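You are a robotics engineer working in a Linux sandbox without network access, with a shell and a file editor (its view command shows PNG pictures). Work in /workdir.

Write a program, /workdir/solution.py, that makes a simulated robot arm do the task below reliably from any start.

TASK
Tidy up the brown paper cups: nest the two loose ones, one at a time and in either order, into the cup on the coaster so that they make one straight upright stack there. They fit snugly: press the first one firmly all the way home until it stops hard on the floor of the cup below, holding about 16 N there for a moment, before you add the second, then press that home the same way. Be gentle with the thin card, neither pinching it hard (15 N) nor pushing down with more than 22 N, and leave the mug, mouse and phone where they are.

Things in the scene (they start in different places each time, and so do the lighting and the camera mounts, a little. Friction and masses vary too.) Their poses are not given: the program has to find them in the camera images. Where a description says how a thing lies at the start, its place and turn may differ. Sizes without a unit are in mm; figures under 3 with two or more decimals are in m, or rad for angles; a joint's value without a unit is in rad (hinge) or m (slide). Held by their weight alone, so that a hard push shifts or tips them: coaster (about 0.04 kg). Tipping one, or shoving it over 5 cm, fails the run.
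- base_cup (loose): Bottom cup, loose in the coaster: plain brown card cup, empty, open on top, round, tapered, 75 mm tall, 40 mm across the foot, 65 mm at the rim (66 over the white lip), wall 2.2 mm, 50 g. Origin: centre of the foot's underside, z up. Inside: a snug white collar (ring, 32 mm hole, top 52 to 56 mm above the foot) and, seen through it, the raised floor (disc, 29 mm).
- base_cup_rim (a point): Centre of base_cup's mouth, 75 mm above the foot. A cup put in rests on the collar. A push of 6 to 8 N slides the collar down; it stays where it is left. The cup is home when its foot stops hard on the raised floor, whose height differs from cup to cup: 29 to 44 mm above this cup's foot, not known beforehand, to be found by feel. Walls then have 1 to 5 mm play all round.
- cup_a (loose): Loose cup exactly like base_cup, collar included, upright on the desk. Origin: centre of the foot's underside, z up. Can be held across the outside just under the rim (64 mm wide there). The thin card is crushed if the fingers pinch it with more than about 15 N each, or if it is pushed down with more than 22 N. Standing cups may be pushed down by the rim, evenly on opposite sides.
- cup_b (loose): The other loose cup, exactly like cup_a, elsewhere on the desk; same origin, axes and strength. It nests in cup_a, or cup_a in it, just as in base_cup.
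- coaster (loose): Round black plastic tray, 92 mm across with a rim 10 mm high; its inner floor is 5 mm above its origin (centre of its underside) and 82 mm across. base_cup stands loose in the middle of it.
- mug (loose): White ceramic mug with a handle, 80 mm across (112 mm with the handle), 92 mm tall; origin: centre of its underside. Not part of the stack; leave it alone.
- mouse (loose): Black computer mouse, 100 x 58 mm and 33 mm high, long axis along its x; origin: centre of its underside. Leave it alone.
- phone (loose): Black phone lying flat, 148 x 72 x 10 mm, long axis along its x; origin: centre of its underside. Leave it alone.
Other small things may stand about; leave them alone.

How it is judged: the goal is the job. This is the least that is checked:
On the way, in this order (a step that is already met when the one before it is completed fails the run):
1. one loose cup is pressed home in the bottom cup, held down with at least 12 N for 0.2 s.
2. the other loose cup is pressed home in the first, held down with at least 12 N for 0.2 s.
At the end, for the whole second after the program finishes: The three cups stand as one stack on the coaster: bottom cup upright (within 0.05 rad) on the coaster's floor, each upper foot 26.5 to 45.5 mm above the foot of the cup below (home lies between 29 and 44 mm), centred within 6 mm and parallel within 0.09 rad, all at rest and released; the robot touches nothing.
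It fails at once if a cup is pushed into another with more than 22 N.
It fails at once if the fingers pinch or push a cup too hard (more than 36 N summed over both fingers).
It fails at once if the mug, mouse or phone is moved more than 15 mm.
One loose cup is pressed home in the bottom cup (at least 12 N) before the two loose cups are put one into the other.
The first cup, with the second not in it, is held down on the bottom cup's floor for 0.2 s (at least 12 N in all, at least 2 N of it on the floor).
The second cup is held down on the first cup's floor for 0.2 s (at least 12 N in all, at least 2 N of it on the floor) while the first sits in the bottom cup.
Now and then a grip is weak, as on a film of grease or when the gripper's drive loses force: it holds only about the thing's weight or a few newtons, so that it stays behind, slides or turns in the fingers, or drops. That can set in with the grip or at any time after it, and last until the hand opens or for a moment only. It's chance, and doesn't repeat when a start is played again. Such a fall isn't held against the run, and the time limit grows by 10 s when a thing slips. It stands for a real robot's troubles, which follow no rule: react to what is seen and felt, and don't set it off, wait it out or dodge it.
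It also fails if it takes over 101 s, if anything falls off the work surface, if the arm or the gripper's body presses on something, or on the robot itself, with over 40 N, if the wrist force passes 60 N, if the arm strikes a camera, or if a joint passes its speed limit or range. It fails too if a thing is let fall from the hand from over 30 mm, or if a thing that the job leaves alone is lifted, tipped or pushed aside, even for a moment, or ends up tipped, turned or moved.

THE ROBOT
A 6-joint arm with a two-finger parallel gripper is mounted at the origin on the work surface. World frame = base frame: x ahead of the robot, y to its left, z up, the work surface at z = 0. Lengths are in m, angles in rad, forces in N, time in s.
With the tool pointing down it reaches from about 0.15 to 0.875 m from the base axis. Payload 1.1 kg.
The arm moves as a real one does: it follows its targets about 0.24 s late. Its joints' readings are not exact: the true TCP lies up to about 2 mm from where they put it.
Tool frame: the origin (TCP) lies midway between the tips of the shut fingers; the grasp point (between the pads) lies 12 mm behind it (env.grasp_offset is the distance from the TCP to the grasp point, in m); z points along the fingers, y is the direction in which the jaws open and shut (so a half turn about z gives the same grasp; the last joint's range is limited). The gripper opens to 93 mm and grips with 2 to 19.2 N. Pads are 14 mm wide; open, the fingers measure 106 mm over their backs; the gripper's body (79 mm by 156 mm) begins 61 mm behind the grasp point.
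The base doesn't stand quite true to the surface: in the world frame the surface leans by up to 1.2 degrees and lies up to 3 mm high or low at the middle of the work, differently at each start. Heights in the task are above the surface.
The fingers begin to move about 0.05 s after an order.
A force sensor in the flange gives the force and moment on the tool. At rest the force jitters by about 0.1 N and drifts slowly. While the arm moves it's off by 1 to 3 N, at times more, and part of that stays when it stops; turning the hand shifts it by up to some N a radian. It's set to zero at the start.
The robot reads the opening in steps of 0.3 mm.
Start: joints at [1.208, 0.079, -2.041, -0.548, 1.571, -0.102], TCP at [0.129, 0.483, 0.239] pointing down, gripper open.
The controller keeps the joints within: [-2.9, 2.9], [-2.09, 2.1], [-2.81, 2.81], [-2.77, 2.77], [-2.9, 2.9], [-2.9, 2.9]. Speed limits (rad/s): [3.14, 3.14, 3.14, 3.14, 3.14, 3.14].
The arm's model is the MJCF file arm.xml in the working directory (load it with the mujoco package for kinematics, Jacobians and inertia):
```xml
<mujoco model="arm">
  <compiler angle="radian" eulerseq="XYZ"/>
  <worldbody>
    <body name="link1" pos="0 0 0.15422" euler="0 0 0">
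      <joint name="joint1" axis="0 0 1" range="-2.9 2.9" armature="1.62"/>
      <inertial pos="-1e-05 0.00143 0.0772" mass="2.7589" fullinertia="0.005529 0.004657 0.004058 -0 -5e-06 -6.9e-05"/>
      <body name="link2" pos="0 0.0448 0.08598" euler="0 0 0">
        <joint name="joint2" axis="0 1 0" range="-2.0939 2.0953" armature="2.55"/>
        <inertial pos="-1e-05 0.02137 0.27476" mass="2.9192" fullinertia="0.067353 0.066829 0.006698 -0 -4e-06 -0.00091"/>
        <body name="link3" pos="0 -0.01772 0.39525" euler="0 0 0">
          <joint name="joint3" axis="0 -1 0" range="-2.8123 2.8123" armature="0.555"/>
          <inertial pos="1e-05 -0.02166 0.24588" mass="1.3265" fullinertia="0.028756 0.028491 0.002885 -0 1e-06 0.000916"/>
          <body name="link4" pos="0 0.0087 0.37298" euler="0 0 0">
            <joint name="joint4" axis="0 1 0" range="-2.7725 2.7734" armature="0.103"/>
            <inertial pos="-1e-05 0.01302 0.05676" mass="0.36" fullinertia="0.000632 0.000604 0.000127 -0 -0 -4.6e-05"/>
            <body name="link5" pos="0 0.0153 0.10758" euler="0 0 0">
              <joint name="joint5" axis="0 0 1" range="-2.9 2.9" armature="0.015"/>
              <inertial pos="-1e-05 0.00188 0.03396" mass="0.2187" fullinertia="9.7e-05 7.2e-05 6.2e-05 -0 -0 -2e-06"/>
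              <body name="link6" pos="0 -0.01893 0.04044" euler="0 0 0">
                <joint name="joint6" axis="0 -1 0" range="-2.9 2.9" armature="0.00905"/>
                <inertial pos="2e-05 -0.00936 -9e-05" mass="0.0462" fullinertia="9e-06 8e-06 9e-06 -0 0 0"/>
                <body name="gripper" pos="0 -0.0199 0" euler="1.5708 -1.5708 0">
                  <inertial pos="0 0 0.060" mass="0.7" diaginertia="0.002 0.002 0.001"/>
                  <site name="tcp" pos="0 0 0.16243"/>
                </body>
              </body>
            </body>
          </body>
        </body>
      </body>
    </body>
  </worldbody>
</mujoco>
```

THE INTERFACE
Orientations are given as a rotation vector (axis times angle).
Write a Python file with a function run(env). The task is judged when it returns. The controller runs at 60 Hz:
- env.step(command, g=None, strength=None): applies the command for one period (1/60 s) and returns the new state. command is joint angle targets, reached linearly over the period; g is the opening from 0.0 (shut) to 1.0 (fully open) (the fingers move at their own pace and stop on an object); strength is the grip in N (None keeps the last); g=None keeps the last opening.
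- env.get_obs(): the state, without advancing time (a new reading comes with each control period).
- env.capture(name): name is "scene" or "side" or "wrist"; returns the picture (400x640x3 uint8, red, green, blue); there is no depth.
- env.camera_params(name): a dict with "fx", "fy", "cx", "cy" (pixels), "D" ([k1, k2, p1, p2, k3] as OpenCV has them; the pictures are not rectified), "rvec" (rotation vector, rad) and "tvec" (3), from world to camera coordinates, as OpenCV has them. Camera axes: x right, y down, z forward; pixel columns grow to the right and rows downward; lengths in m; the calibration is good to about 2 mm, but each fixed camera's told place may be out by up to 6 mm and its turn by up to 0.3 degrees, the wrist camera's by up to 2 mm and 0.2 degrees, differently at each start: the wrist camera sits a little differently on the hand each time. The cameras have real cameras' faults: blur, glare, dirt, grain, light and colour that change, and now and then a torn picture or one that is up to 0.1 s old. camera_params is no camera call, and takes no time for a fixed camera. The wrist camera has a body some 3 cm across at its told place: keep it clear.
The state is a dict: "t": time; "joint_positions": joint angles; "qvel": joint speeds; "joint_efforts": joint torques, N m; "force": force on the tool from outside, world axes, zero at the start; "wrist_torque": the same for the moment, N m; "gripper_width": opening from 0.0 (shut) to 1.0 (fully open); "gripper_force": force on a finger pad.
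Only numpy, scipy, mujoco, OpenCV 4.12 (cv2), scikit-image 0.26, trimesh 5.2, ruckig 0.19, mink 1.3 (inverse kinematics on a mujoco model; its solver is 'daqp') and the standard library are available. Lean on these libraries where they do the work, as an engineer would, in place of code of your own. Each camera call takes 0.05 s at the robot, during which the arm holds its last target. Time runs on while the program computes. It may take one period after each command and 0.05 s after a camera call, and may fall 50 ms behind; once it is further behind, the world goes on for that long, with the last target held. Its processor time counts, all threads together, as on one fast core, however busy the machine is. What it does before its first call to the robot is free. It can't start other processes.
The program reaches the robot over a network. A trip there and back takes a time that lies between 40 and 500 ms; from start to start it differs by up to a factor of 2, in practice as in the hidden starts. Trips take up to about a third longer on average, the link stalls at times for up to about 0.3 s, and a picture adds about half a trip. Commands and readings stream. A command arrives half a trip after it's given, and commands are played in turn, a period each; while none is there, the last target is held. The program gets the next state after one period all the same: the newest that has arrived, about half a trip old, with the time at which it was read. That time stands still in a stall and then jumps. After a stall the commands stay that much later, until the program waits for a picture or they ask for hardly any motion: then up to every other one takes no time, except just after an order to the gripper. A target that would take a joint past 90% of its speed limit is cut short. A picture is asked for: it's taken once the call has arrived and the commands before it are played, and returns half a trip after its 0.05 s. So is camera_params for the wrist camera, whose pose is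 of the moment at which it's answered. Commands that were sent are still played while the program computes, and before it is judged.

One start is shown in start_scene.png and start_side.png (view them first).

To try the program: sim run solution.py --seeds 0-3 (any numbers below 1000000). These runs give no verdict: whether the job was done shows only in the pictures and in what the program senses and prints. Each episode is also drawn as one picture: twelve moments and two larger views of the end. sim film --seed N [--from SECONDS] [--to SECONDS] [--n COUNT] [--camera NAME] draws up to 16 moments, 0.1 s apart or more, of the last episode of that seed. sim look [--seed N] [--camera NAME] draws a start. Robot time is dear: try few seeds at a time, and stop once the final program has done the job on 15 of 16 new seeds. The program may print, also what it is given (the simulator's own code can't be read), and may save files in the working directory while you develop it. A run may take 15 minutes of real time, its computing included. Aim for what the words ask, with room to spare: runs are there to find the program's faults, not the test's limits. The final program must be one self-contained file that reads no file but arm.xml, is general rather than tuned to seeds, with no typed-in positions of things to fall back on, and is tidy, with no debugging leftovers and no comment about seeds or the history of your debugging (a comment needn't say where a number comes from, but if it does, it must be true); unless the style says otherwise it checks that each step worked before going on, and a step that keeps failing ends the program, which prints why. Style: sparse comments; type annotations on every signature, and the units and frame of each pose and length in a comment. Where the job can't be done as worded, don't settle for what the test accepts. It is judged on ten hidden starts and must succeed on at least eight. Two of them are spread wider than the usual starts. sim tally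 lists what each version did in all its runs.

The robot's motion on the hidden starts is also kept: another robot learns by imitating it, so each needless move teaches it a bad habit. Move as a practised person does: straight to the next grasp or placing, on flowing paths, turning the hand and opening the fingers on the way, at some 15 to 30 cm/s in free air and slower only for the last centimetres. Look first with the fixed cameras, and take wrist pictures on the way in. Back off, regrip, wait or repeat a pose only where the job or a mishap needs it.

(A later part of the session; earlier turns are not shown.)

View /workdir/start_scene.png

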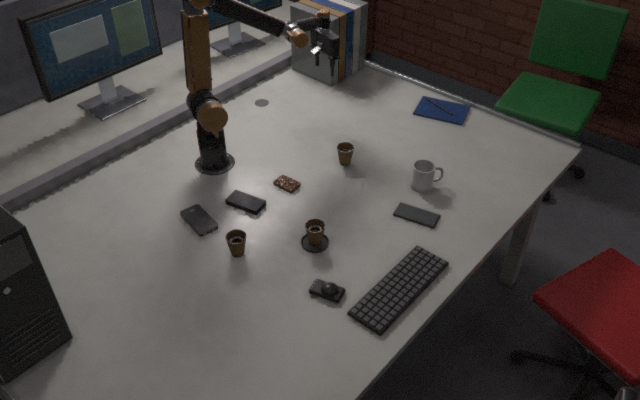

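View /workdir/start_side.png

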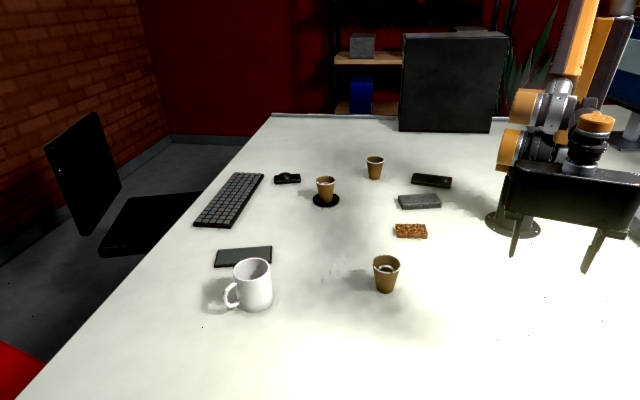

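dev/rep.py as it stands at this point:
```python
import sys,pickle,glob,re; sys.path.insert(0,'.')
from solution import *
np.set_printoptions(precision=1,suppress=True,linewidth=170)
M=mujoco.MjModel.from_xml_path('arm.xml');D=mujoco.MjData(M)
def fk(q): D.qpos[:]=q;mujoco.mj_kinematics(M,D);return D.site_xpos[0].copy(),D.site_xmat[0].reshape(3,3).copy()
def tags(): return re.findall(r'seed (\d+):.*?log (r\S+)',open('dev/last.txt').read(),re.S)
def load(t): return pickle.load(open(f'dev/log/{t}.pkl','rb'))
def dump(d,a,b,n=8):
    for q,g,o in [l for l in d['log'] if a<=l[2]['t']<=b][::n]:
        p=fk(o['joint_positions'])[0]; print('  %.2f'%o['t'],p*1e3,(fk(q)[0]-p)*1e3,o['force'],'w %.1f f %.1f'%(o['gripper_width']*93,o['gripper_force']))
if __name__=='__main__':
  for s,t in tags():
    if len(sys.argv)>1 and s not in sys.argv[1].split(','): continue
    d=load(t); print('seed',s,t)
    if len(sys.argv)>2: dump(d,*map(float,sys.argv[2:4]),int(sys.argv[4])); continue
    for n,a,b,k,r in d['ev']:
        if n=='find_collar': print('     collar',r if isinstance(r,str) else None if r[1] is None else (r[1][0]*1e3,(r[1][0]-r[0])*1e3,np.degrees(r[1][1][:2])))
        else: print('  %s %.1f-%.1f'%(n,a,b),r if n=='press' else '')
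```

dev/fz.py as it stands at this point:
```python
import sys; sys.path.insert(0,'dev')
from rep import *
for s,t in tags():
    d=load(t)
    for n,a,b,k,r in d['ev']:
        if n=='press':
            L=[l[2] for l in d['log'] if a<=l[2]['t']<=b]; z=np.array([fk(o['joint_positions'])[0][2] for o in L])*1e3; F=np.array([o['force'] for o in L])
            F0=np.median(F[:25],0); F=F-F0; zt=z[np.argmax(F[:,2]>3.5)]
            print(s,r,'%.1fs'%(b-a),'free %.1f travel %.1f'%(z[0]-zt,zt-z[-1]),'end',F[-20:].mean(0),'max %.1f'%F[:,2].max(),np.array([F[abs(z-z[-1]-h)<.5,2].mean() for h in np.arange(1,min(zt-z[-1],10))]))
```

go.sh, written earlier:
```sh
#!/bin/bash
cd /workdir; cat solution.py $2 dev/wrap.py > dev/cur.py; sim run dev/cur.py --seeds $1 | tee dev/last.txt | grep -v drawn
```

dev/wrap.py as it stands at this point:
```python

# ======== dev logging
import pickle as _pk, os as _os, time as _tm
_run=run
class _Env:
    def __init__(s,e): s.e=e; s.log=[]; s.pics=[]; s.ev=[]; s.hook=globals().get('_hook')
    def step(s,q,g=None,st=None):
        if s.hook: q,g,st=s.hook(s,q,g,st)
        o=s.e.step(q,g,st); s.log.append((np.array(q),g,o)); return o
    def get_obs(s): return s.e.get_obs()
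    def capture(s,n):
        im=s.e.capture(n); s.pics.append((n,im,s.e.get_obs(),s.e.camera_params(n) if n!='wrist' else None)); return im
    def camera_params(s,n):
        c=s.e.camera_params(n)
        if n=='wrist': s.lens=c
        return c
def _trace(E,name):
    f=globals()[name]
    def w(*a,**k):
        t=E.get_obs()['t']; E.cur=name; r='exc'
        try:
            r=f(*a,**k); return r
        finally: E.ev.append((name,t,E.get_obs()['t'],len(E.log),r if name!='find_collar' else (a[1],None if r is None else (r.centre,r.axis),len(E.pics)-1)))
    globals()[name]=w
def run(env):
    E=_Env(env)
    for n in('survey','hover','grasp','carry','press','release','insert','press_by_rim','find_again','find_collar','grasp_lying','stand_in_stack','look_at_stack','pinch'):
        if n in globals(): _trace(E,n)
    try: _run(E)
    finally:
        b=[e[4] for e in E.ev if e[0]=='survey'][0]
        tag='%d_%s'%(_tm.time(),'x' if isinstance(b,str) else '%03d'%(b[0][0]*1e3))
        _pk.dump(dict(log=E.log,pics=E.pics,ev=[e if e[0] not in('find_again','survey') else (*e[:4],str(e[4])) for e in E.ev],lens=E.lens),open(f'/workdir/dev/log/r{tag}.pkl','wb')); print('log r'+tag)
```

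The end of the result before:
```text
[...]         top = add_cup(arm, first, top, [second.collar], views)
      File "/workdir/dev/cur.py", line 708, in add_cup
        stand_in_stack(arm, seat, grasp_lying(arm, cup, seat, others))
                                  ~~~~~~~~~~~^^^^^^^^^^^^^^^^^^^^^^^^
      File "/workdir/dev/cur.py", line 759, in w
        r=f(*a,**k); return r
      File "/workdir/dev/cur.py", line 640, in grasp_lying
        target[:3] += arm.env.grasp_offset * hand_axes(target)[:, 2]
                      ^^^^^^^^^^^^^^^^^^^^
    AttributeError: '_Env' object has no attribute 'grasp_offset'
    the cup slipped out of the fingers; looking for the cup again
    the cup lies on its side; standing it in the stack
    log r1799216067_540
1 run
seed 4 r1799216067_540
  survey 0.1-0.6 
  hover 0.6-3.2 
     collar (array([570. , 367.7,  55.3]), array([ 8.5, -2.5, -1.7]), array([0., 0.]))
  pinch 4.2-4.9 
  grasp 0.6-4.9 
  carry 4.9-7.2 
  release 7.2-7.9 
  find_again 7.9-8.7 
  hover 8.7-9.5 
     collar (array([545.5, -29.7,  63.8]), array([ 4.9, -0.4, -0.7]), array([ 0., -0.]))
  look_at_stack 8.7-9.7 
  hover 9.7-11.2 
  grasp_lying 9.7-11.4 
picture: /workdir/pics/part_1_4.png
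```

```bash
cd /workdir; sed -i 's/def __init__(s,e): s.e=e;/def __init__(s,e): s.e=e; s.grasp_offset=e.grasp_offset;/' dev/wrap.py; dev/go.sh 4 dev/h_drop.py; python dev/rep.py; sim film --seed 4 --from 11 --to 23 --n 16 --camera side | tee dev/o; cp $(grep -o '/workdir.*png' dev/o) dev/f.png
```

View /workdir/dev/f.png

```text
seed 4: ran (50.95 s, 0.24 s of it while the program computed)
  peaks (forces smoothed over 0.04 s; joint_speed as a share of its limit): {'wrist_N': 15.16, 'joint_speed': 0.36}
  printed:
    the cup slipped out of the fingers; looking for the cup again
    the cup lies on its side; standing it in the stack
    stopped: the top cup did not stay where it was pressed
    log r1799216182_540
1 run
seed 4 r1799216182_540
  survey 0.1-0.6 
  hover 0.6-3.2 
     collar (array([570. , 367.7,  55.3]), array([ 8.5, -2.5, -1.7]), array([0., 0.]))
  pinch 4.2-4.9 
  grasp 0.6-4.9 
  carry 4.9-7.2 
  release 7.2-7.9 
  find_again 7.9-8.6 
  hover 8.6-9.4 
     collar (array([545.6, -29.9,  63.7]), array([ 5. , -0.6, -0.8]), array([ 0., -0.]))
  look_at_stack 8.6-9.7 
  hover 9.7-11.1 
  pinch 13.2-13.9 
  grasp_lying 9.7-13.9 
  release 18.6-19.2 
  stand_in_stack 13.9-19.2 
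  hover 19.2-20.8 
     collar (array([545.2, -24.5, 117.7]), array([-0.4,  5.4, 11. ]), array([ 0., -0.]))
  press 21.9-31.1 True
     collar (array([545.6, -25.9,  99.8]), array([-0.4, -1.2, -0. ]), array([-0., -0.]))
  release 31.3-32.0 
  press_by_rim 19.2-32.0 
  hover 32.0-33.8 
     collar (array([ 429.9, -201.6,   59.4]), array([ 0.6, -2.6,  0.5]), array([0., 0.]))
  pinch 34.9-35.5 
  grasp 32.0-35.5 
     collar (array([541.4, -35.4, 100. ]), array([-4.2, -9.6,  0.2]), array([ 0., -0.]))
     collar (array([546.4, -10.4, 207.3]), array([-0. ,  1.2,  5.5]), array([-0. ,  0.3]))
  carry 35.5-37.9 
  press 38.9-47.1 True
     collar (array([543.1, -36.3, 137.6]), array([0.2, 1.1, 4.1]), array([-0., -0.]))
  release 47.5-48.1 
  insert 37.9-48.1 
     collar (array([540.4, -41.4, 139.5]), array([-2.7, -5.1,  2. ]), array([-0., -0.]))
picture: /workdir/pics/part_2_4.png
```

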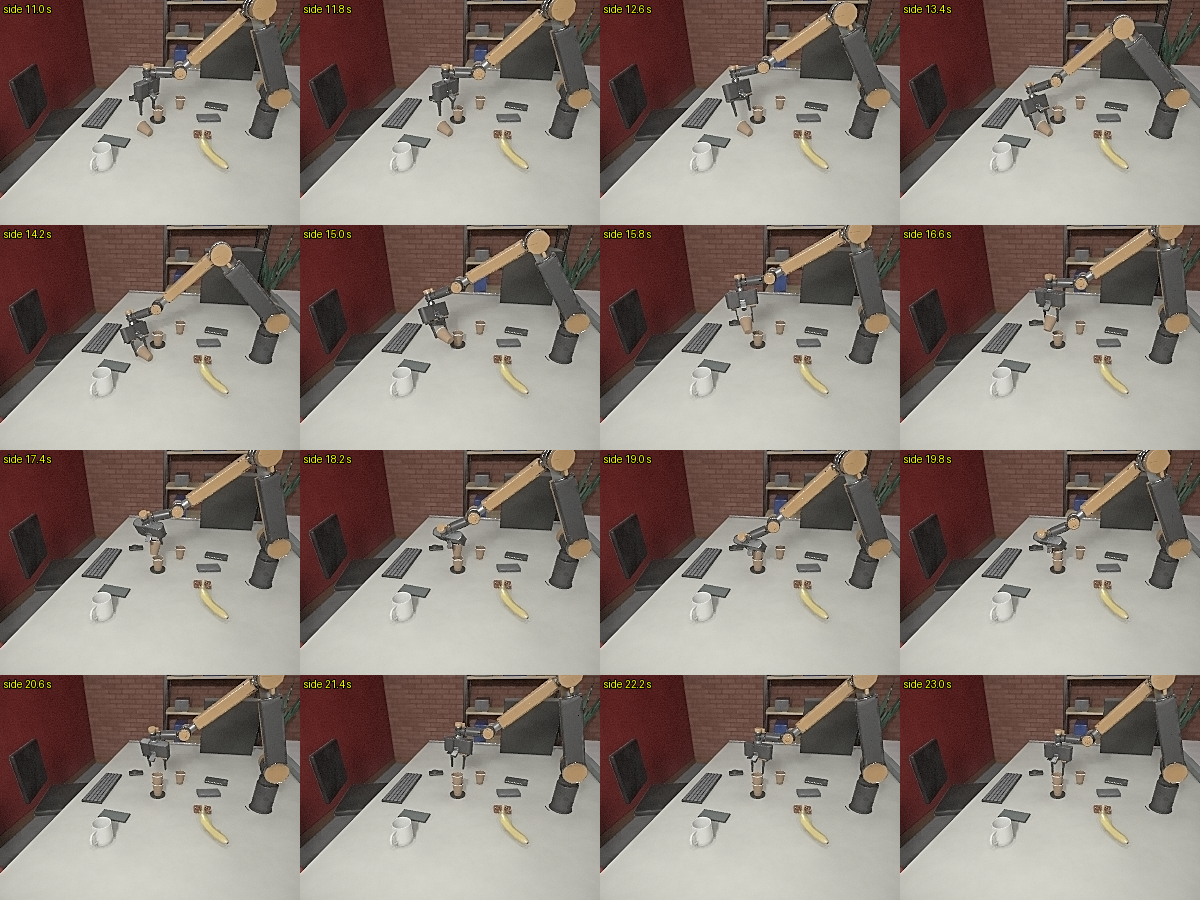

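```bash
cd /workdir; python dev/fz.py; python dev/rep.py 4 21.9 32.5 15;  python dev/rep.py 4 38.9 48.5 15; python - <<'E'
import sys; sys.path.insert(0,'dev')
from rep import *
d=load(tags()[0][1]); P=[p for p in d['pics'] if p[0]=='wrist']; print([round(p[2]['t'],1) for p in P])
P=[p[1] for p in P[1:]]; P+= [P[0]*0]*(9-len(P))
cv2.imwrite('dev/w.png',np.vstack([np.hstack(P[i:i+3]) for i in(0,3,6)])[...,::-1])
E
cp $(grep -o '/workdir/pics/film.*png' dev/last.txt) dev/f.png
```

View /workdir/dev/w.png

View /workdir/dev/f.png

```text
4 True 9.2s free 11.1 travel 18.3 end [-2.6 -0.8 14.7] max 14.9 [13.2 11.  10.7 10.6 10.8 10.5 10.3 10.1  9.9]
4 True 8.2s free 12.4 travel 19.4 end [ 0.2 -2.2 14.7] max 14.8 [12.1  7.1  6.5  6.7  6.6  6.7  6.7  6.6  6.6]
seed 4 r1799216182_540
  21.92 [545.  -25.3 149.1] [ 0.1  0.8 -2.4] [3.9 2.7 0.5] w 55.9 f 0.0
  22.16 [545.3 -24.6 147.2] [-0.1  0.2 -3.5] [4.4 2.7 0.4] w 55.9 f 0.0
  22.41 [545.2 -24.5 145. ] [-0.   0.  -4.3] [4.3 3.2 0.5] w 55.9 f 0.0
  22.65 [545.2 -24.5 142.2] [-0.   0.  -4.5] [4.  2.9 0.2] w 55.9 f 0.0
  22.90 [545.2 -24.5 139.2] [-0.   0.  -4.5] [4.4 2.7 0.4] w 55.9 f 0.0
  23.16 [546.2 -24.5 137.7] [-1.8  0.1 -4.9] [1.8 3.4 6.8] w 56.2 f 3.1
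  23.41 [546.2 -24.5 135.5] [-2.7  0.3 -4.8] [1.6 2.9 8. ] w 56.2 f 3.8
  23.66 [545.4 -24.5 134. ] [-2.1  0.2 -4.8] [1.6 2.6 8.3] w 56.2 f 4.0
  23.90 [545.3 -24.5 132.7] [-2.2  0.2 -4.9] [2.2 2.6 8.8] w 56.2 f 4.3
  24.15 [545.3 -24.5 131.4] [-2.4  0.3 -4.9] [1.9 2.4 9.5] w 56.2 f 4.5
  24.41 [545.4 -24.5 130.3] [-2.5  0.3 -4.9] [2.2 2.5 9.9] w 56.2 f 4.7
  24.66 [545.4 -24.5 129.2] [-2.6  0.3 -4.9] [ 2.3  2.7 10.2] w 56.2 f 4.9
  24.91 [545.5 -24.5 128.3] [-2.8  0.3 -4.9] [ 2.1  2.3 10.3] w 56.2 f 5.1
  25.16 [545.5 -24.5 127.4] [-2.8  0.4 -4.8] [ 2.4  2.4 10.6] w 56.2 f 5.2
  25.41 [545.6 -24.5 126.6] [-2.9  0.4 -4.9] [ 2.2  2.3 10.9] w 56.2 f 5.3
  25.65 [545.6 -24.5 125.9] [-3.   0.4 -4.9] [ 2.5  2.  10.8] w 56.2 f 5.3
  25.91 [545.6 -24.5 125.1] [-3.1  0.4 -4.9] [ 2.6  2.4 11.1] w 56.2 f 5.4
  26.13 [545.6 -24.5 124.5] [-3.1  0.4 -4.9] [ 2.5  2.5 11.2] w 56.2 f 5.4
  26.40 [545.6 -24.5 123.9] [-3.1  0.4 -4.9] [ 2.5  2.1 11. ] w 56.2 f 5.4
  26.66 [545.7 -24.6 123.2] [-3.1  0.4 -4.9] [ 2.7  2.4 11. ] w 56.2 f 5.4
  26.91 [545.7 -24.6 122.5] [-3.1  0.4 -4.9] [ 2.4  2.6 11.1] w 56.2 f 5.4
  27.16 [545.7 -24.6 121.8] [-3.2  0.4 -4.9] [ 2.6  2.6 11.3] w 56.2 f 5.4
  27.38 [545.8 -24.6 121.4] [-3.3  0.5 -5. ] [ 2.6  2.4 11.8] w 56.2 f 5.6
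  27.65 [545.9 -24.6 121. ] [-3.7  0.5 -5. ] [ 2.1  2.3 13. ] w 56.2 f 6.2
  27.91 [545.9 -24.6 120.7] [-3.8  0.6 -5. ] [ 2.2  2.3 13.4] w 56.2 f 6.4
  28.15 [545.9 -24.6 120.6] [-3.9  0.6 -5. ] [ 2.1  2.4 13.3] w 56.2 f 6.4
  28.40 [545.9 -24.6 120.6] [-3.9  0.6 -5. ] [ 2.2  1.9 13.8] w 56.2 f 6.6
  28.65 [545.9 -24.6 120.6] [-4.   0.6 -5. ] [ 2.2  1.9 14. ] w 56.2 f 6.8
  28.91 [545.9 -24.6 120.6] [-4.1  0.6 -5.1] [ 2.3  1.9 14.1] w 56.2 f 6.8
  29.15 [545.9 -24.6 120.6] [-4.1  0.6 -5.3] [ 2.2  2.1 13.9] w 56.2 f 6.8
  29.40 [545.9 -24.6 120.4] [-4.   0.6 -5.4] [ 2.1  1.9 14.3] w 56.2 f 6.9
  29.66 [545.9 -24.6 120.2] [-4.1  0.6 -5.5] [ 1.9  1.9 14.1] w 56.2 f 6.9
  29.90 [545.9 -24.6 120. ] [-4.2  0.6 -5.5] [ 1.7  1.7 14.6] w 56.2 f 7.1
  30.16 [546.  -24.6 119.9] [-4.3  0.6 -5.5] [ 1.9  1.8 15. ] w 56.2 f 7.3
  30.41 [546.  -24.7 119.8] [-4.3  0.7 -5.5] [ 1.8  2.  14.6] w 56.2 f 7.3
  30.66 [546.  -24.7 119.8] [-4.4  0.7 -5.5] [ 1.8  2.  15. ] w 56.2 f 7.5
  30.89 [546.  -24.7 119.8] [-4.4  0.7 -5.5] [ 1.8  2.1 15.1] w 56.2 f 7.5
  31.38 [546.  -24.7 119.8] [-3.6  0.6 -4. ] [ 1.6  2.1 15.1] w 56.2 f 7.5
  31.63 [546.  -24.7 119.8] [-0.8  0.2  0. ] [ 1.9  2.  15.1] w 56.2 f 7.5
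  31.88 [546.  -24.6 120.1] [-0.9  0.2 -0.3] [ 2.   2.  10.8] w 56.2 f 5.3
  32.13 [544.9 -24.5 119.1] [ 0.3 -0.   2.3] [3.9 2.8 0. ] w 83.3 f 0.0
  32.38 [544.4 -24.4 118.9] [-1.6 -3.7 36.4] [ 4.   2.7 -0.3] w 83.9 f 0.0
seed 4 r1799216182_540
  38.92 [541.5 -36.  165.3] [-0.1 -0.6 -2.9] [ 3.5  3.1 -0.4] w 62.2 f 12.0
  39.17 [541.6 -36.4 163.1] [-0.2 -0.2 -3.7] [4.1 3.3 0. ] w 62.2 f 12.0
  39.42 [541.5 -36.6 160.8] [-0.1 -0.1 -4.4] [3.8 3.1 0.3] w 62.2 f 12.0
  39.67 [541.4 -36.6 157.8] [-0.  -0.  -4.4] [ 3.8  3.3 -0.1] w 62.2 f 12.0
  39.91 [541.4 -36.6 155. ] [-0.   0.  -4.4] [3.6 3.  0.5] w 62.2 f 12.0
  40.17 [542.3 -36.7 153. ] [-0.9  0.1 -4.8] [4.1 3.  3.3] w 62.2 f 12.0
  40.42 [543.1 -36.9 151.5] [-2.7  0.5 -4.7] [4.3 2.4 6.3] w 62.2 f 12.0
  40.66 [543.  -36.9 150.1] [-3.1  0.5 -4.9] [4.6 2.5 6.3] w 62.2 f 12.0
  40.92 [542.2 -36.7 148.4] [-2.3  0.4 -4.8] [5.  2.  6.3] w 62.2 f 12.0
  41.17 [541.9 -36.7 147. ] [-2.   0.3 -4.9] [4.8 2.4 6.2] w 62.2 f 12.0
  41.42 [541.9 -36.7 145.4] [-2.   0.3 -4.7] [4.8 2.2 6.3] w 62.2 f 12.0
  41.67 [541.9 -36.7 143.9] [-2.   0.3 -4.8] [4.9 2.1 6.5] w 62.2 f 12.0
  41.91 [541.9 -36.7 142.5] [-2.   0.3 -4.8] [5.  1.9 6.7] w 62.2 f 12.0
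  42.17 [542.  -36.7 140.9] [-2.1  0.3 -4.8] [5.  2.4 6.6] w 62.2 f 12.0
  42.40 [541.9 -36.7 139.5] [-2.1  0.4 -4.9] [5.  2.3 6.7] w 62.2 f 12.0
  42.66 [541.9 -36.7 138. ] [-2.1  0.3 -4.9] [5.1 2.  6.7] w 62.2 f 12.0
  42.92 [542.  -36.7 136.6] [-2.1  0.4 -4.8] [5.4 2.3 6.4] w 62.2 f 12.0
  43.17 [542.2 -36.8 135.4] [-2.3  0.4 -4.9] [5.1 2.1 7.2] w 62.2 f 12.0
  43.42 [542.9 -37.1 134.8] [-3.4  0.8 -5. ] [4.6 1.8 9.4] w 62.2 f 12.0
  43.67 [543.2 -37.3 134.5] [-4.4  1.1 -5. ] [ 3.9  1.5 11.9] w 62.2 f 12.0
  43.91 [543.1 -37.3 134.4] [-4.5  1.2 -5. ] [ 4.2  1.4 12. ] w 62.2 f 12.0
  44.16 [542.9 -37.3 134.3] [-4.5  1.2 -5. ] [ 4.5  1.5 12.3] w 62.2 f 12.0
  44.41 [542.9 -37.3 134.2] [-4.4  1.2 -5. ] [ 4.4  1.5 12.6] w 62.2 f 12.0
  44.67 [542.9 -37.4 134.2] [-4.5  1.2 -5.1] [ 4.7  1.4 12.6] w 62.2 f 12.0
  44.92 [542.9 -37.4 134.2] [-4.4  1.2 -5.4] [ 4.6  1.4 12.7] w 62.2 f 12.0
  45.17 [542.9 -37.4 134.2] [-4.5  1.2 -5.7] [ 4.7  1.4 12.4] w 62.2 f 12.0
  45.42 [542.8 -37.4 134. ] [-4.5  1.2 -5.8] [ 4.7  1.1 13. ] w 62.2 f 12.0
  45.67 [542.9 -37.4 133.8] [-4.7  1.3 -5.9] [ 4.5  1.2 13.9] w 62.2 f 12.0
  45.90 [542.8 -37.4 133.6] [-4.8  1.4 -5.9] [ 3.9  1.2 14.1] w 62.2 f 12.0
  46.17 [542.8 -37.4 133.6] [-4.8  1.4 -5.9] [ 3.9  1.1 14.4] w 62.2 f 12.0
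  46.41 [542.8 -37.4 133.5] [-4.8  1.4 -5.9] [ 4.   0.9 14.5] w 62.2 f 12.0
  46.67 [542.8 -37.4 133.5] [-4.8  1.4 -5.9] [ 3.9  1.1 14.7] w 62.2 f 12.0
  46.92 [542.8 -37.4 133.5] [-4.9  1.4 -5.9] [ 4.   1.2 14.6] w 62.2 f 12.0
  47.52 [542.8 -37.4 133.5] [-4.5  1.3 -4.8] [ 4.1  0.9 14.8] w 62.2 f 12.0
  47.76 [542.8 -37.4 133.5] [-1.4  0.8 -0. ] [ 4.2  1.  14.5] w 62.2 f 12.0
  48.02 [542.7 -37.4 133.8] [-1.3  0.7 -0.3] [4.3 1.9 9.1] w 62.2 f 12.0
  48.27 [540.2 -36.8 131.6] [1.3 0.2 5.2] [ 3.7  3.  -0.1] w 83.6 f 0.0
[3.4, 9.7, 11.3, 21.1, 31.3, 34.1, 37.9, 47.5, 49.6]
```

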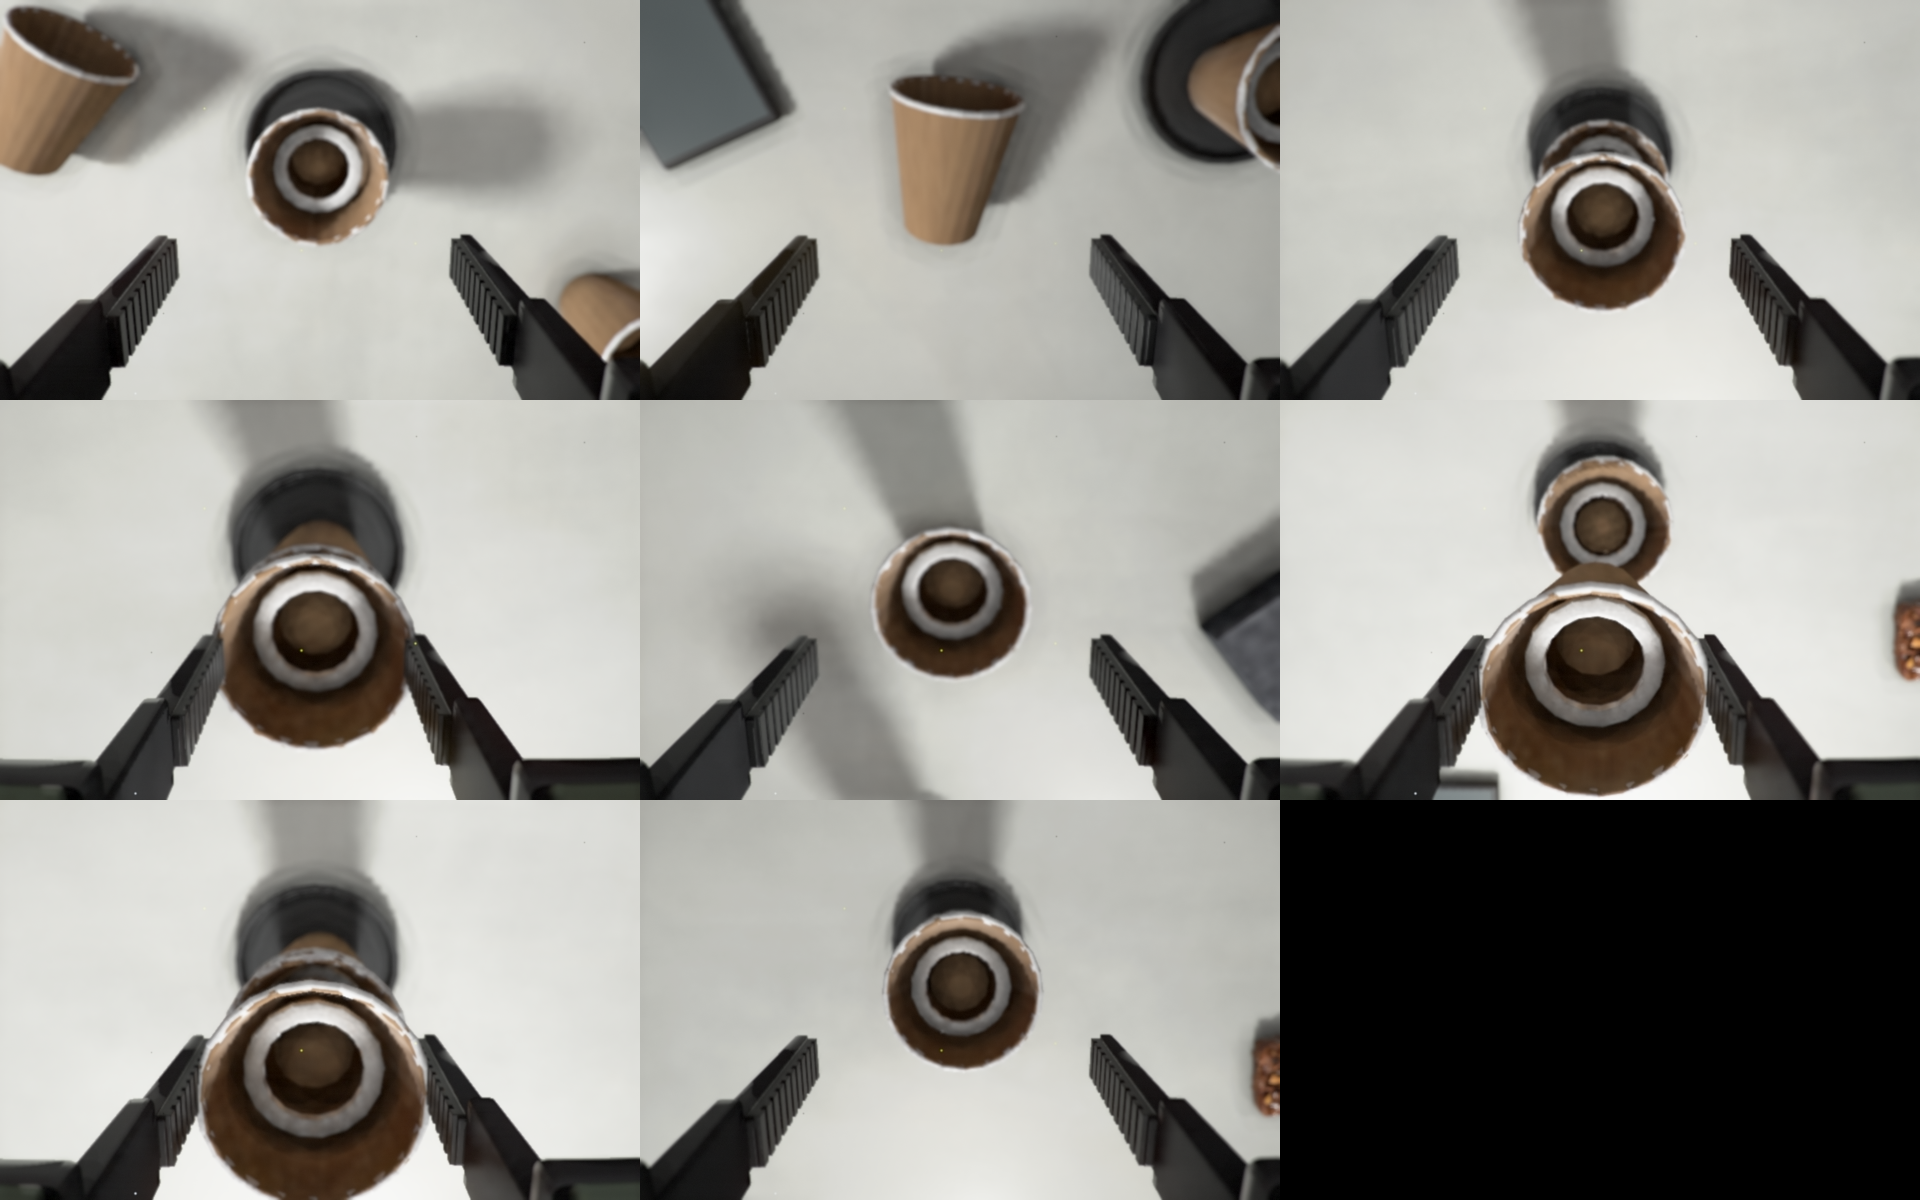

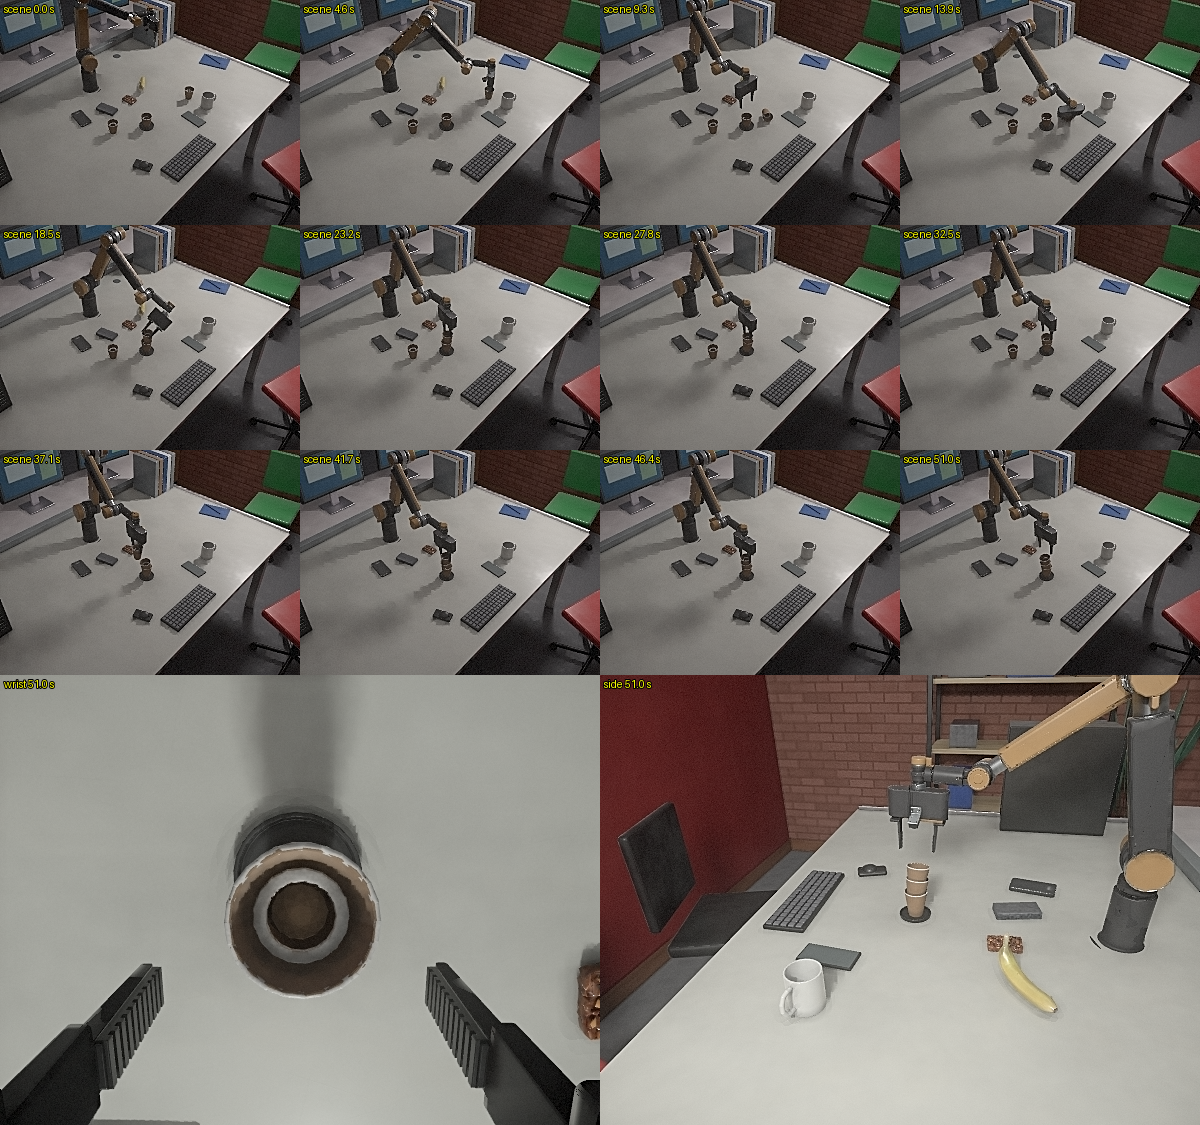

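```bash
cd /workdir; for s in 0 7; do dev/go.sh $s; python dev/fz.py; python dev/rep.py | grep -E 'seed|collar'; done
```

```text
seed 0: ran (34.5 s, 0.13 s of it while the program computed)
  peaks (forces smoothed over 0.04 s; joint_speed as a share of its limit): {'wrist_N': 18.14, 'joint_speed': 0.19}
  printed:
    both cups are pressed home
    log r1799216319_479
1 run
0 True 6.4s free 13.7 travel 11.8 end [ 0.3  0.9 16.7] max 18.7 [6.3 6.5 6.2 6.2 6.3 6.5 6.6 6.5 6.5]
0 True 7.1s free 13.1 travel 16.1 end [-0.1  0.4 17. ] max 18.3 [6.7 6.4 6.5 6.4 6.6 6.3 6.3 6.4 6.5]
seed 0 r1799216319_479
     collar (array([410.7, 380.6,  62.1]), array([ 1.5, -7.9, -4.2]), array([0., 0.]))
     collar (array([483.6, -64.9,  62.4]), array([ 3.9, -9.2,  2.1]), array([-0.,  0.]))
     collar (array([464.1, -53.5, 166.8]), array([-0.6,  0. ,  4.5]), array([ 1.8, -0.4]))
     collar (array([484.4, -65. , 104.1]), array([-0.4,  0. , -0.1]), array([0., 0.]))
     collar (array([ 537.7, -398.6,   53.2]), array([ 3.6, -5.5,  1.5]), array([ 0., -0.]))
     collar (array([483.6, -64.1, 104.2]), array([-0.8,  0.9,  0. ]), array([0., 0.]))
     collar (array([469.2, -64.3, 210.6]), array([-0.3, -0. ,  4.5]), array([ 2.4, -0.5]))
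     collar (array([484.3, -64.1, 141.8]), array([-0.2, -0. , -0.3]), array([ 0., -0.]))
     collar (array([483.7, -64.1, 142.9]), array([-0.7,  0. ,  1.1]), array([0., 0.]))
seed 7: ran (33.37 s, 0.05 s of it while the program computed)
  peaks (forces smoothed over 0.04 s; joint_speed as a share of its limit): {'wrist_N': 19.26, 'joint_speed': 0.21}
  printed:
    both cups are pressed home
    log r1799216383_427
1 run
7 True 5.7s free 11.2 travel 10.5 end [-1.2 -0.7 16.5] max 19.6 [6.5 6.4 6.4 6.4 6.6 6.6 6.5 6.2 6.1]
7 True 8.0s free 11.9 travel 19.2 end [-1.2  0.  17.1] max 19.5 [6.6 6.5 6.6 6.5 6.6 6.8 7.1 7.  6.7]
seed 7 r1799216383_427
     collar (array([455.4, 382.6,  62.9]), array([ 0.1, -3.9, -3.2]), array([ 0., -0.]))
     collar (array([428.4,  67.3,  61.5]), array([ 1.3, -6.7, -3. ]), array([-0., -0.]))
     collar (array([411.7,  73.1, 171.1]), array([-0.6,  0.9,  4.7]), array([1. , 0.3]))
     collar (array([428.8,  67.5, 106.5]), array([-0.4,  0.9, -0.2]), array([0., 0.]))
     collar (array([ 520.1, -269. ,   51.6]), array([ 0.6, -2.8, -2.5]), array([ 0., -0.]))
     collar (array([427.3,  67.3, 105.6]), array([-1.6, -0.2, -1. ]), array([0., 0.]))
     collar (array([413.6,  65.3, 212.5]), array([-0.6,  1. ,  4. ]), array([ 1.5, -0.3]))
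     collar (array([427.7,  67.6, 140.7]), array([-0.5,  1. , -1.2]), array([ 0., -0.]))
     collar (array([426.5,  66.9, 141.6]), array([-1.2, -0.8,  0.9]), array([ 0., -0.]))
```

```bash
cd /workdir; cat > dev/t4.py <<'E'
import sys; sys.path.insert(0,'dev')
from rep import *
for f in sorted(glob.glob('dev/log/r*.pkl'))[:8]:
    d=pickle.load(open(f,'rb'))
    tl=[np.degrees(r[1][1][0]) for n,a,b,k,r in d['ev'] if n=='find_collar' and r[1] is not None and abs(r[1][1][:2]).max()>.002]
    for i,(n,a,b,k,r) in enumerate([e for e in d['ev'] if e[0]=='carry']):
        L=[l[2] for l in d['log'] if a-.6<=l[2]['t']<=b]; g=np.array([o['gripper_force'] for o in L]); w=np.array([o['gripper_width']*93 for o in L]);F=np.array([o['force'] for o in L])
        j=np.argmax(g>6)
        print(f[-9:],'tilt %.1f'%tl[i],'g',g[j+3:].min().round(1),g[j:].max().round(1),'w',w[j:j+40:5],w[-1].round(1),'dF',F[j+12]-F[j-10], 'z',np.array([fk(L[m]['joint_positions'])[0][2]*1e3 for m in (j-6,j,j+12)]))
E
python dev/t4.py
```

```text
1_596.pkl tilt 1.8 g 11.8 12.9 w [63.7 63.4 63.4 63.4 63.4 63.4 63.4 63.4] 63.4 dF [-0.5 -0.7  2.2] z [55.8 55.4 55.3]
1_596.pkl tilt 1.7 g 11.9 12.0 w [62.5 62.2 62.2 62.2 62.2 62.2 62.2 62.2] 62.2 dF [-1.2 -0.3  2.5] z [57.7 57.3 57.3]
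1_479.pkl tilt -0.7 g 11.8 12.1 w [63.7 63.1 63.1 63.1 63.1 63.1 63.1 63.1] 61.9 dF [-0.2  0.   1.6] z [63.3 62.9 62.8]
1_479.pkl tilt 2.4 g 12.0 12.5 w [64.4 64.1 64.1 64.1 64.1 64.1 64.1 64.1] 64.1 dF [-0.2  0.3  1.3] z [54.2 53.9 53.8]
9_417.pkl tilt 1.3 g 12.0 12.0 w [62.2 62.2 62.2 62.2 62.2 62.2 62.2 62.2] 62.2 dF [0.  0.1 2.5] z [57.3 56.9 56.8]
9_417.pkl tilt 1.4 g 12.0 12.0 w [62.2 62.2 62.2 62.2 62.2 62.2 62.2 62.2] 62.2 dF [-0.4  1.2  3.7] z [50.9 50.4 50.4]
9_451.pkl tilt -1.5 g 3.9 12.3 w [62.5 62.2 62.2 62.5 62.5 62.5 62.2 62.2] 62.2 dF [-0.2 -0.   0.5] z [53.9 53.5 53.4]
9_451.pkl tilt 1.1 g 11.9 12.1 w [62.8 62.5 62.5 62.5 62.5 62.5 62.5 62.5] 62.5 dF [-0.8  0.2  2.6] z [50.4 50.  50. ]
9_539.pkl tilt 0.1 g 11.8 11.9 w [63.7 63.1 63.1 63.1 63.1 63.1 63.1 63.1] 63.1 dF [-0.1 -0.1  1.7] z [63.1 62.6 62.5]
9_539.pkl tilt 2.3 g 12.0 12.2 w [62.5 62.2 62.2 62.2 62.2 62.2 62.2 62.2] 62.2 dF [ 0.1 -0.3  1.9] z [51.4 51.  50.9]
4_540.pkl tilt 2.5 g 14.6 14.8 w [64.1 63.4 63.4 63.4 63.4 63.4 63.4 63.4] 63.4 dF [-0.6  0.3  1.8] z [56.3 56.  56. ]
4_540.pkl tilt 3.0 g 12.0 12.4 w [64.4 64.1 64.1 64.1 64.1 64.1 64.1 64.1] 64.1 dF [ 0.2 -0.1  2.5] z [61.3 60.9 60.8]
3_592.pkl tilt 2.0 g 11.9 12.1 w [62.8 62.5 62.5 62.5 62.5 62.5 62.5 62.5] 62.5 dF [-0.5 -0.2  2. ] z [63.7 63.2 63.1]
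3_592.pkl tilt 2.1 g 12.0 12.1 w [64.1 63.7 63.7 63.7 63.7 63.7 63.7 63.7] 63.7 dF [-0.3  0.3  1.9] z [60.1 59.6 59.5]
3_427.pkl tilt 1.0 g 14.1 14.3 w [64.1 63.7 63.4 63.4 63.4 63.4 63.4 63.4] 63.4 dF [ 0.1 -0.2  2.6] z [64.2 63.7 63.7]
3_427.pkl tilt -1.8 g 8.9 12.6 w [64.4 64.1 64.1 62.2 62.2 62.2 62.2 62.2] 62.2 dF [-0.3 -0.5  0.1] z [53.  52.4 52.3]
```

```bash
cd /workdir; python - <<'E'
import sys; sys.path.insert(0,'dev')
from rep import *
dump(load('r1799215661_451'),8.8,13.3,12)
print(); dump(load('r1799215474_540'),4.4,15.5,25)
print(); dump(load('r1799215469_451'),4.,9,10)
for f in sorted(glob.glob('dev/log/r*.pkl')):
    d=pickle.load(open(f,'rb')); g=np.array([l[2]['gripper_force'] for l in d['log']]); print(f,g.max().round(1),np.percentile(g[g>1],[5,50,95]))
E
```

```text
  8.81 [448.8  20.6 115.1] [-0.   0.  -3.5] [ 0.2 -1.4 -0.6] w 63.1 f 2.0
  9.02 [448.8  20.6 113.3] [-0.  -0.  -3.2] [ 0.3 -1.3 -0.7] w 63.1 f 2.0
  9.22 [448.8  20.6 111.5] [-0.  -0.  -3.4] [ 0.1 -1.2 -0.6] w 63.1 f 2.0
  9.43 [449.4  20.6 110.4] [-0.7  0.  -3.6] [-0.4 -1.3  3.3] w 63.1 f 2.0
  9.62 [449.6  20.6 108.9] [-1.8  0.1 -3.2] [ 0.2 -1.3  3.9] w 63.1 f 2.0
  9.82 [449.   20.6 107.3] [-1.3  0.1 -3.5] [ 1.  -1.1  3.9] w 63.1 f 2.0
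  10.01 [447.8  20.7 105.3] [ 0.   0.  -3.3] [ 0.7 -1.6  2.9] w 62.5 f 1.8
  10.21 [447.8  20.7 103.9] [ 0.1  0.  -3.5] [ 0.7 -1.5  3.4] w 62.2 f 1.9
  10.41 [448.   20.7 102.2] [-0.2  0.  -3.4] [ 0.3 -1.7  3.5] w 62.2 f 2.0
  10.61 [447.9  20.7 100.6] [-0.2  0.  -3.4] [ 0.3 -1.8  3.7] w 62.2 f 2.0
  10.82 [447.8  20.7  98.7] [-0.   0.  -3.2] [ 0.1 -1.8  3.9] w 62.2 f 2.0
  11.03 [447.7  20.7  97. ] [-0.   0.  -3.3] [ 0.2 -1.9  3.9] w 62.2 f 2.0
  11.22 [447.7  20.7  95.3] [ 0.   0.  -2.9] [ 0.2 -1.9  4. ] w 62.2 f 2.0
  11.39 [447.7  20.7  94. ] [ 0.1  0.  -3.4] [ 0.1 -2.   3.9] w 62.2 f 2.0
  11.62 [447.7  20.7  92.5] [ 0.   0.  -3.3] [ 0.1 -1.9  3.8] w 62.2 f 2.0
  11.82 [447.7  20.7  90.8] [ 0.   0.  -3.2] [ 0.  -1.9  3.5] w 62.2 f 2.0
  12.01 [447.7  20.7  89.4] [ 0.   0.  -3.3] [ 0.2 -1.8  3.6] w 62.2 f 2.0
  12.22 [447.7  20.7  87.8] [ 0.   0.  -3.2] [-0.1 -1.8  3.8] w 62.2 f 2.0
  12.42 [447.8  20.7  86.4] [-0.   0.  -3.2] [ 0.3 -1.9  3.8] w 62.2 f 2.0
  12.62 [447.7  20.7  84.8] [-0.   0.  -3.1] [ 0.1 -2.1  3.6] w 62.2 f 2.0
  12.82 [447.8  20.7  83.4] [-0.1 -0.  -3.1] [ 0.  -2.   3.8] w 62.2 f 2.0
  12.99 [447.4  20.8  81.8] [ 0.5 -0.1 -3.4] [ 0.4 -1.6  2.2] w 62.2 f 1.8
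  13.22 [447.5  20.8  80.2] [-0.9  0.  -1.5] [-0.  -1.7  2.6] w 61.5 f 1.8

  4.40 [570.3 368.1  63.5] [-0.3 -0.3 -8.1] [-0.3  1.8  0.6] w 83.9 f 0.0
  4.83 [570.1 367.9  56. ] [-0.1 -0.1 -0.6] [-0.2  2.3  1.1] w 64.1 f 13.6
  5.24 [569.8 367.7  56.1] [ 0.2  0.  48.6] [0.4 2.4 0.1] w 63.4 f 14.7
  5.67 [569.3 365.6 119.5] [ -6.6 -63.1  53. ] [ 0.3  1.9 -0.5] w 63.4 f 14.8
  6.08 [562.6 292.3 170.5] [ -12.6 -102.6    2. ] [-0.   2.7 -0.4] w 63.4 f 14.8
  6.49 [550.4 180.9 172.9] [ -13.  -104.1   -0.4] [ 0.   3.1 -0.6] w 63.4 f 14.8
  6.91 [537.8  68.2 173. ] [-11.2 -87.8  -0.4] [ 1.   4.1 -0.4] w 63.4 f 14.8
  7.33 [527.5 -17.1 172.9] [ -1.9 -11.6  -0.4] [ 1.2  3.3 -0.1] w 63.4 f 14.8
  7.99 [525.6 -28.5 172.5] [ 7.5 -0.7 -8.8] [ 0.7  3.8 -0.9] w 63.4 f 14.8
  8.42 [538.3 -30.4 154.7] [  6.5   0.4 -29.6] [-0.5  3.1 -0.3] w 63.4 f 14.8
  8.83 [545.  -30.2 127.2] [-0.2  0.2 -3. ] [ 0.3  3.  -0.3] w 63.4 f 14.8
  9.25 [544.9 -30.  123.5] [-0.1  0.  -4.2] [ 0.6  3.  -0. ] w 63.4 f 14.8
  9.67 [544.8 -30.  118.6] [-0.  -0.  -4.2] [0.9 3.1 0.2] w 63.4 f 14.8
  10.08 [546.5 -30.3 116.1] [-3.1  0.5 -4.5] [-0.5  3.2  6.1] w 63.4 f 14.7
  10.49 [545.4 -30.1 113.6] [-2.   0.3 -4.5] [-0.2  2.7  6.4] w 63.4 f 14.8
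  10.91 [545.2 -30.1 111.2] [-1.9  0.3 -4.6] [-0.2  3.2  6.4] w 63.4 f 14.8
  11.33 [545.2 -30.1 108.7] [-1.9  0.3 -4.4] [-0.1  3.1  6.3] w 63.4 f 14.8
  11.75 [545.2 -30.1 106.2] [-1.8  0.3 -4.5] [0.2 3.1 6.2] w 63.4 f 14.8
  12.17 [545.2 -30.1 103.7] [-1.9  0.3 -4.5] [0.3 3.  6.4] w 63.4 f 14.8
  12.58 [545.2 -30.1 101.3] [-1.8  0.3 -4.5] [0.2 3.  6.1] w 63.4 f 14.8
  13.00 [545.2 -30.1  98.9] [-1.9  0.3 -4.4] [-0.1  2.9  6.5] w 63.4 f 14.7
  13.42 [545.1 -30.1  96.6] [-1.9  0.3 -4.4] [-0.1  3.3  6.4] w 63.4 f 14.8
  13.81 [545.1 -30.1  94.3] [-1.8  0.3 -4.5] [-0.   2.9  6.1] w 63.4 f 14.8
  14.22 [545.5 -30.2  92.5] [-2.5  0.4 -4.6] [-0.5  3.   9.1] w 63.4 f 14.7
  14.67 [546.4 -30.3  92.4] [-4.9  0.8 -4.7] [-1.3  3.4 13.6] w 63.4 f 14.6
  15.08 [546.  -30.2  92.3] [-5.1  0.8 -4.6] [-1.5  2.8 18.3] w 63.4 f 14.6
  15.50 [545.5 -30.1  92.3] [-4.7  0.7 -4.3] [-1.1  3.1 17.4] w 63.4 f 14.6

  4.00 [407.4 329.1  59. ] [-0.4  0.4 -6.1] [ 0.5 -1.  -0. ] w 83.9 f 0.0
  4.17 [407.3 329.4  54.7] [-0.3  0.  -1.9] [ 0.3 -0.7  0.1] w 83.9 f 0.0
  4.34 [407.2 329.6  53.6] [-0.3 -0.1 -0.8] [ 0.  -0.8  0.1] w 72.0 f 0.0
  4.51 [407.3 329.7  53.4] [-0.3 -0.2  1. ] [-0.  -1.   1.6] w 62.2 f 12.3
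  4.68 [407.1 329.6  53. ] [-0.2 -0.1 19.1] [ 0.2 -0.4  0.4] w 62.5 f 3.9
  4.85 [406.2 329.   53.8] [ 0.7  0.5 57.4] [-0.  -0.1 -1.4] w 62.5 f 3.9
  5.01 [405.3 328.4  66.6] [  3.2 -15.6  85.7] [ 0.6 -0.8 -1.8] w 62.2 f 12.0
  5.17 [405.8 328.7  96.2] [  6.7 -58.8  64.5] [ 0.5 -0.5 -1.9] w 62.2 f 12.0
  5.35 [408.6 315.8 137.7] [  8.  -90.3  23.1] [ 1.   0.3 -0. ] w 62.2 f 12.0
  5.51 [412.2 283.7 154.9] [   8.6 -102.6    5.8] [ 0.1 -0.3 -1.5] w 62.2 f 12.0
  5.67 [415.9 243.9 159.4] [   9.1 -107.3    1.3] [ 0.1 -0.4 -0. ] w 62.2 f 12.0
  5.84 [420.1 197.9 160.5] [   9.  -105.6    0.3] [-0.7 -1.1 -0.9] w 62.2 f 12.0
  5.97 [423.5 162.6 160.7] [   9.7 -113.8    0. ] [ 0.6  0.2 -0.9] w 62.2 f 12.0
  6.18 [428.8 107.3 160.8] [  7.1 -88.1  -0.1] [ 0.8 -1.7 -0.7] w 62.2 f 12.0
  6.35 [432.8  64.7 160.8] [  4.  -54.6  -0.1] [-0.1  0.1 -1.5] w 62.2 f 12.0
  6.50 [435.2  35.1 160.8] [  1.6 -25.1  -0. ] [-0.1 -1.3 -0.5] w 62.2 f 12.0
  6.67 [436.3  18.  160.8] [ 0.5 -8.  -0.1] [ 0.4 -0.9 -0.7] w 62.2 f 12.0
  7.09 [436.7  10.6 160.9] [ 0.1 -0.5 -0.2] [ 0.2 -1.2 -0.7] w 62.2 f 12.0
  7.26 [436.7  10.3 160.9] [ 4.   3.5 -5.7] [ 0.1 -1.2 -1. ] w 62.2 f 12.0
  7.44 [437.   10.1 160.6] [ 11.2  10.6 -25. ] [-0.2 -1.1 -0.7] w 62.2 f 12.0
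  7.59 [439.   11.8 156.9] [  9.3   9.  -36.2] [-0.2 -1.7 -0.4] w 62.2 f 12.0
  7.77 [445.2  17.1 145.4] [  3.1   3.7 -25.7] [-0.2 -1.6 -0.6] w 62.2 f 12.0
  7.92 [448.2  19.6 130.3] [  0.1   1.2 -10.6] [-0.1 -1.4 -0.2] w 62.2 f 12.0
  8.11 [448.4  20.5 122.2] [-0.1  0.3 -2.8] [ 0.2 -1.6 -0.2] w 62.2 f 12.0
  8.27 [448.6  20.7 120.7] [-0.2  0.1 -3.3] [ 0.1 -1.5 -0.6] w 62.2 f 12.0
  8.44 [448.5  20.8 119.6] [-0.2  0.1 -3.5] [ 0.2 -1.3 -0.5] w 62.2 f 12.0
  8.61 [448.4  20.8 117.9] [-0.1  0.  -3.4] [ 0.3 -1.3 -0.9] w 62.2 f 12.0
  8.77 [448.4  20.8 116.6] [-0.   0.  -3.5] [ 0.  -1.  -0.6] w 62.2 f 12.0
  8.92 [448.3  20.8 115.3] [-0.   0.  -3.5] [ 0.  -1.2 -0.6] w 62.2 f 12.0
dev/log/r1799215361_596.pkl 12.9 [11.8 11.9 11.9]
dev/log/r1799215381_479.pkl 12.5 [11.8 12.  12. ]
dev/log/r1799215469_417.pkl 12.0 [11.4 12.  12. ]
dev/log/r1799215469_451.pkl 12.3 [11.9 12.  12. ]
dev/log/r1799215469_539.pkl 12.2 [11.8 11.9 12. ]
dev/log/r1799215474_540.pkl 14.8 [12.  14.6 14.8]
dev/log/r1799215523_592.pkl 12.1 [11.9 12.  12. ]
dev/log/r1799215533_427.pkl 14.4 [12.  12.  14.3]
dev/log/r1799215661_451.pkl 12.3 [ 2.  11.9 12.3]
dev/log/r1799215697_540.pkl 14.9 [14.8 14.9 14.9]
dev/log/r1799216067_540.pkl 14.9 [14.7 14.9 14.9]
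dev/log/r1799216182_540.pkl 14.9 [ 4.6 12.  14.8]
dev/log/r1799216319_479.pkl 12.0 [11.8 12.  12. ]
dev/log/r1799216383_427.pkl 14.5 [12.  12.  14.4]
```

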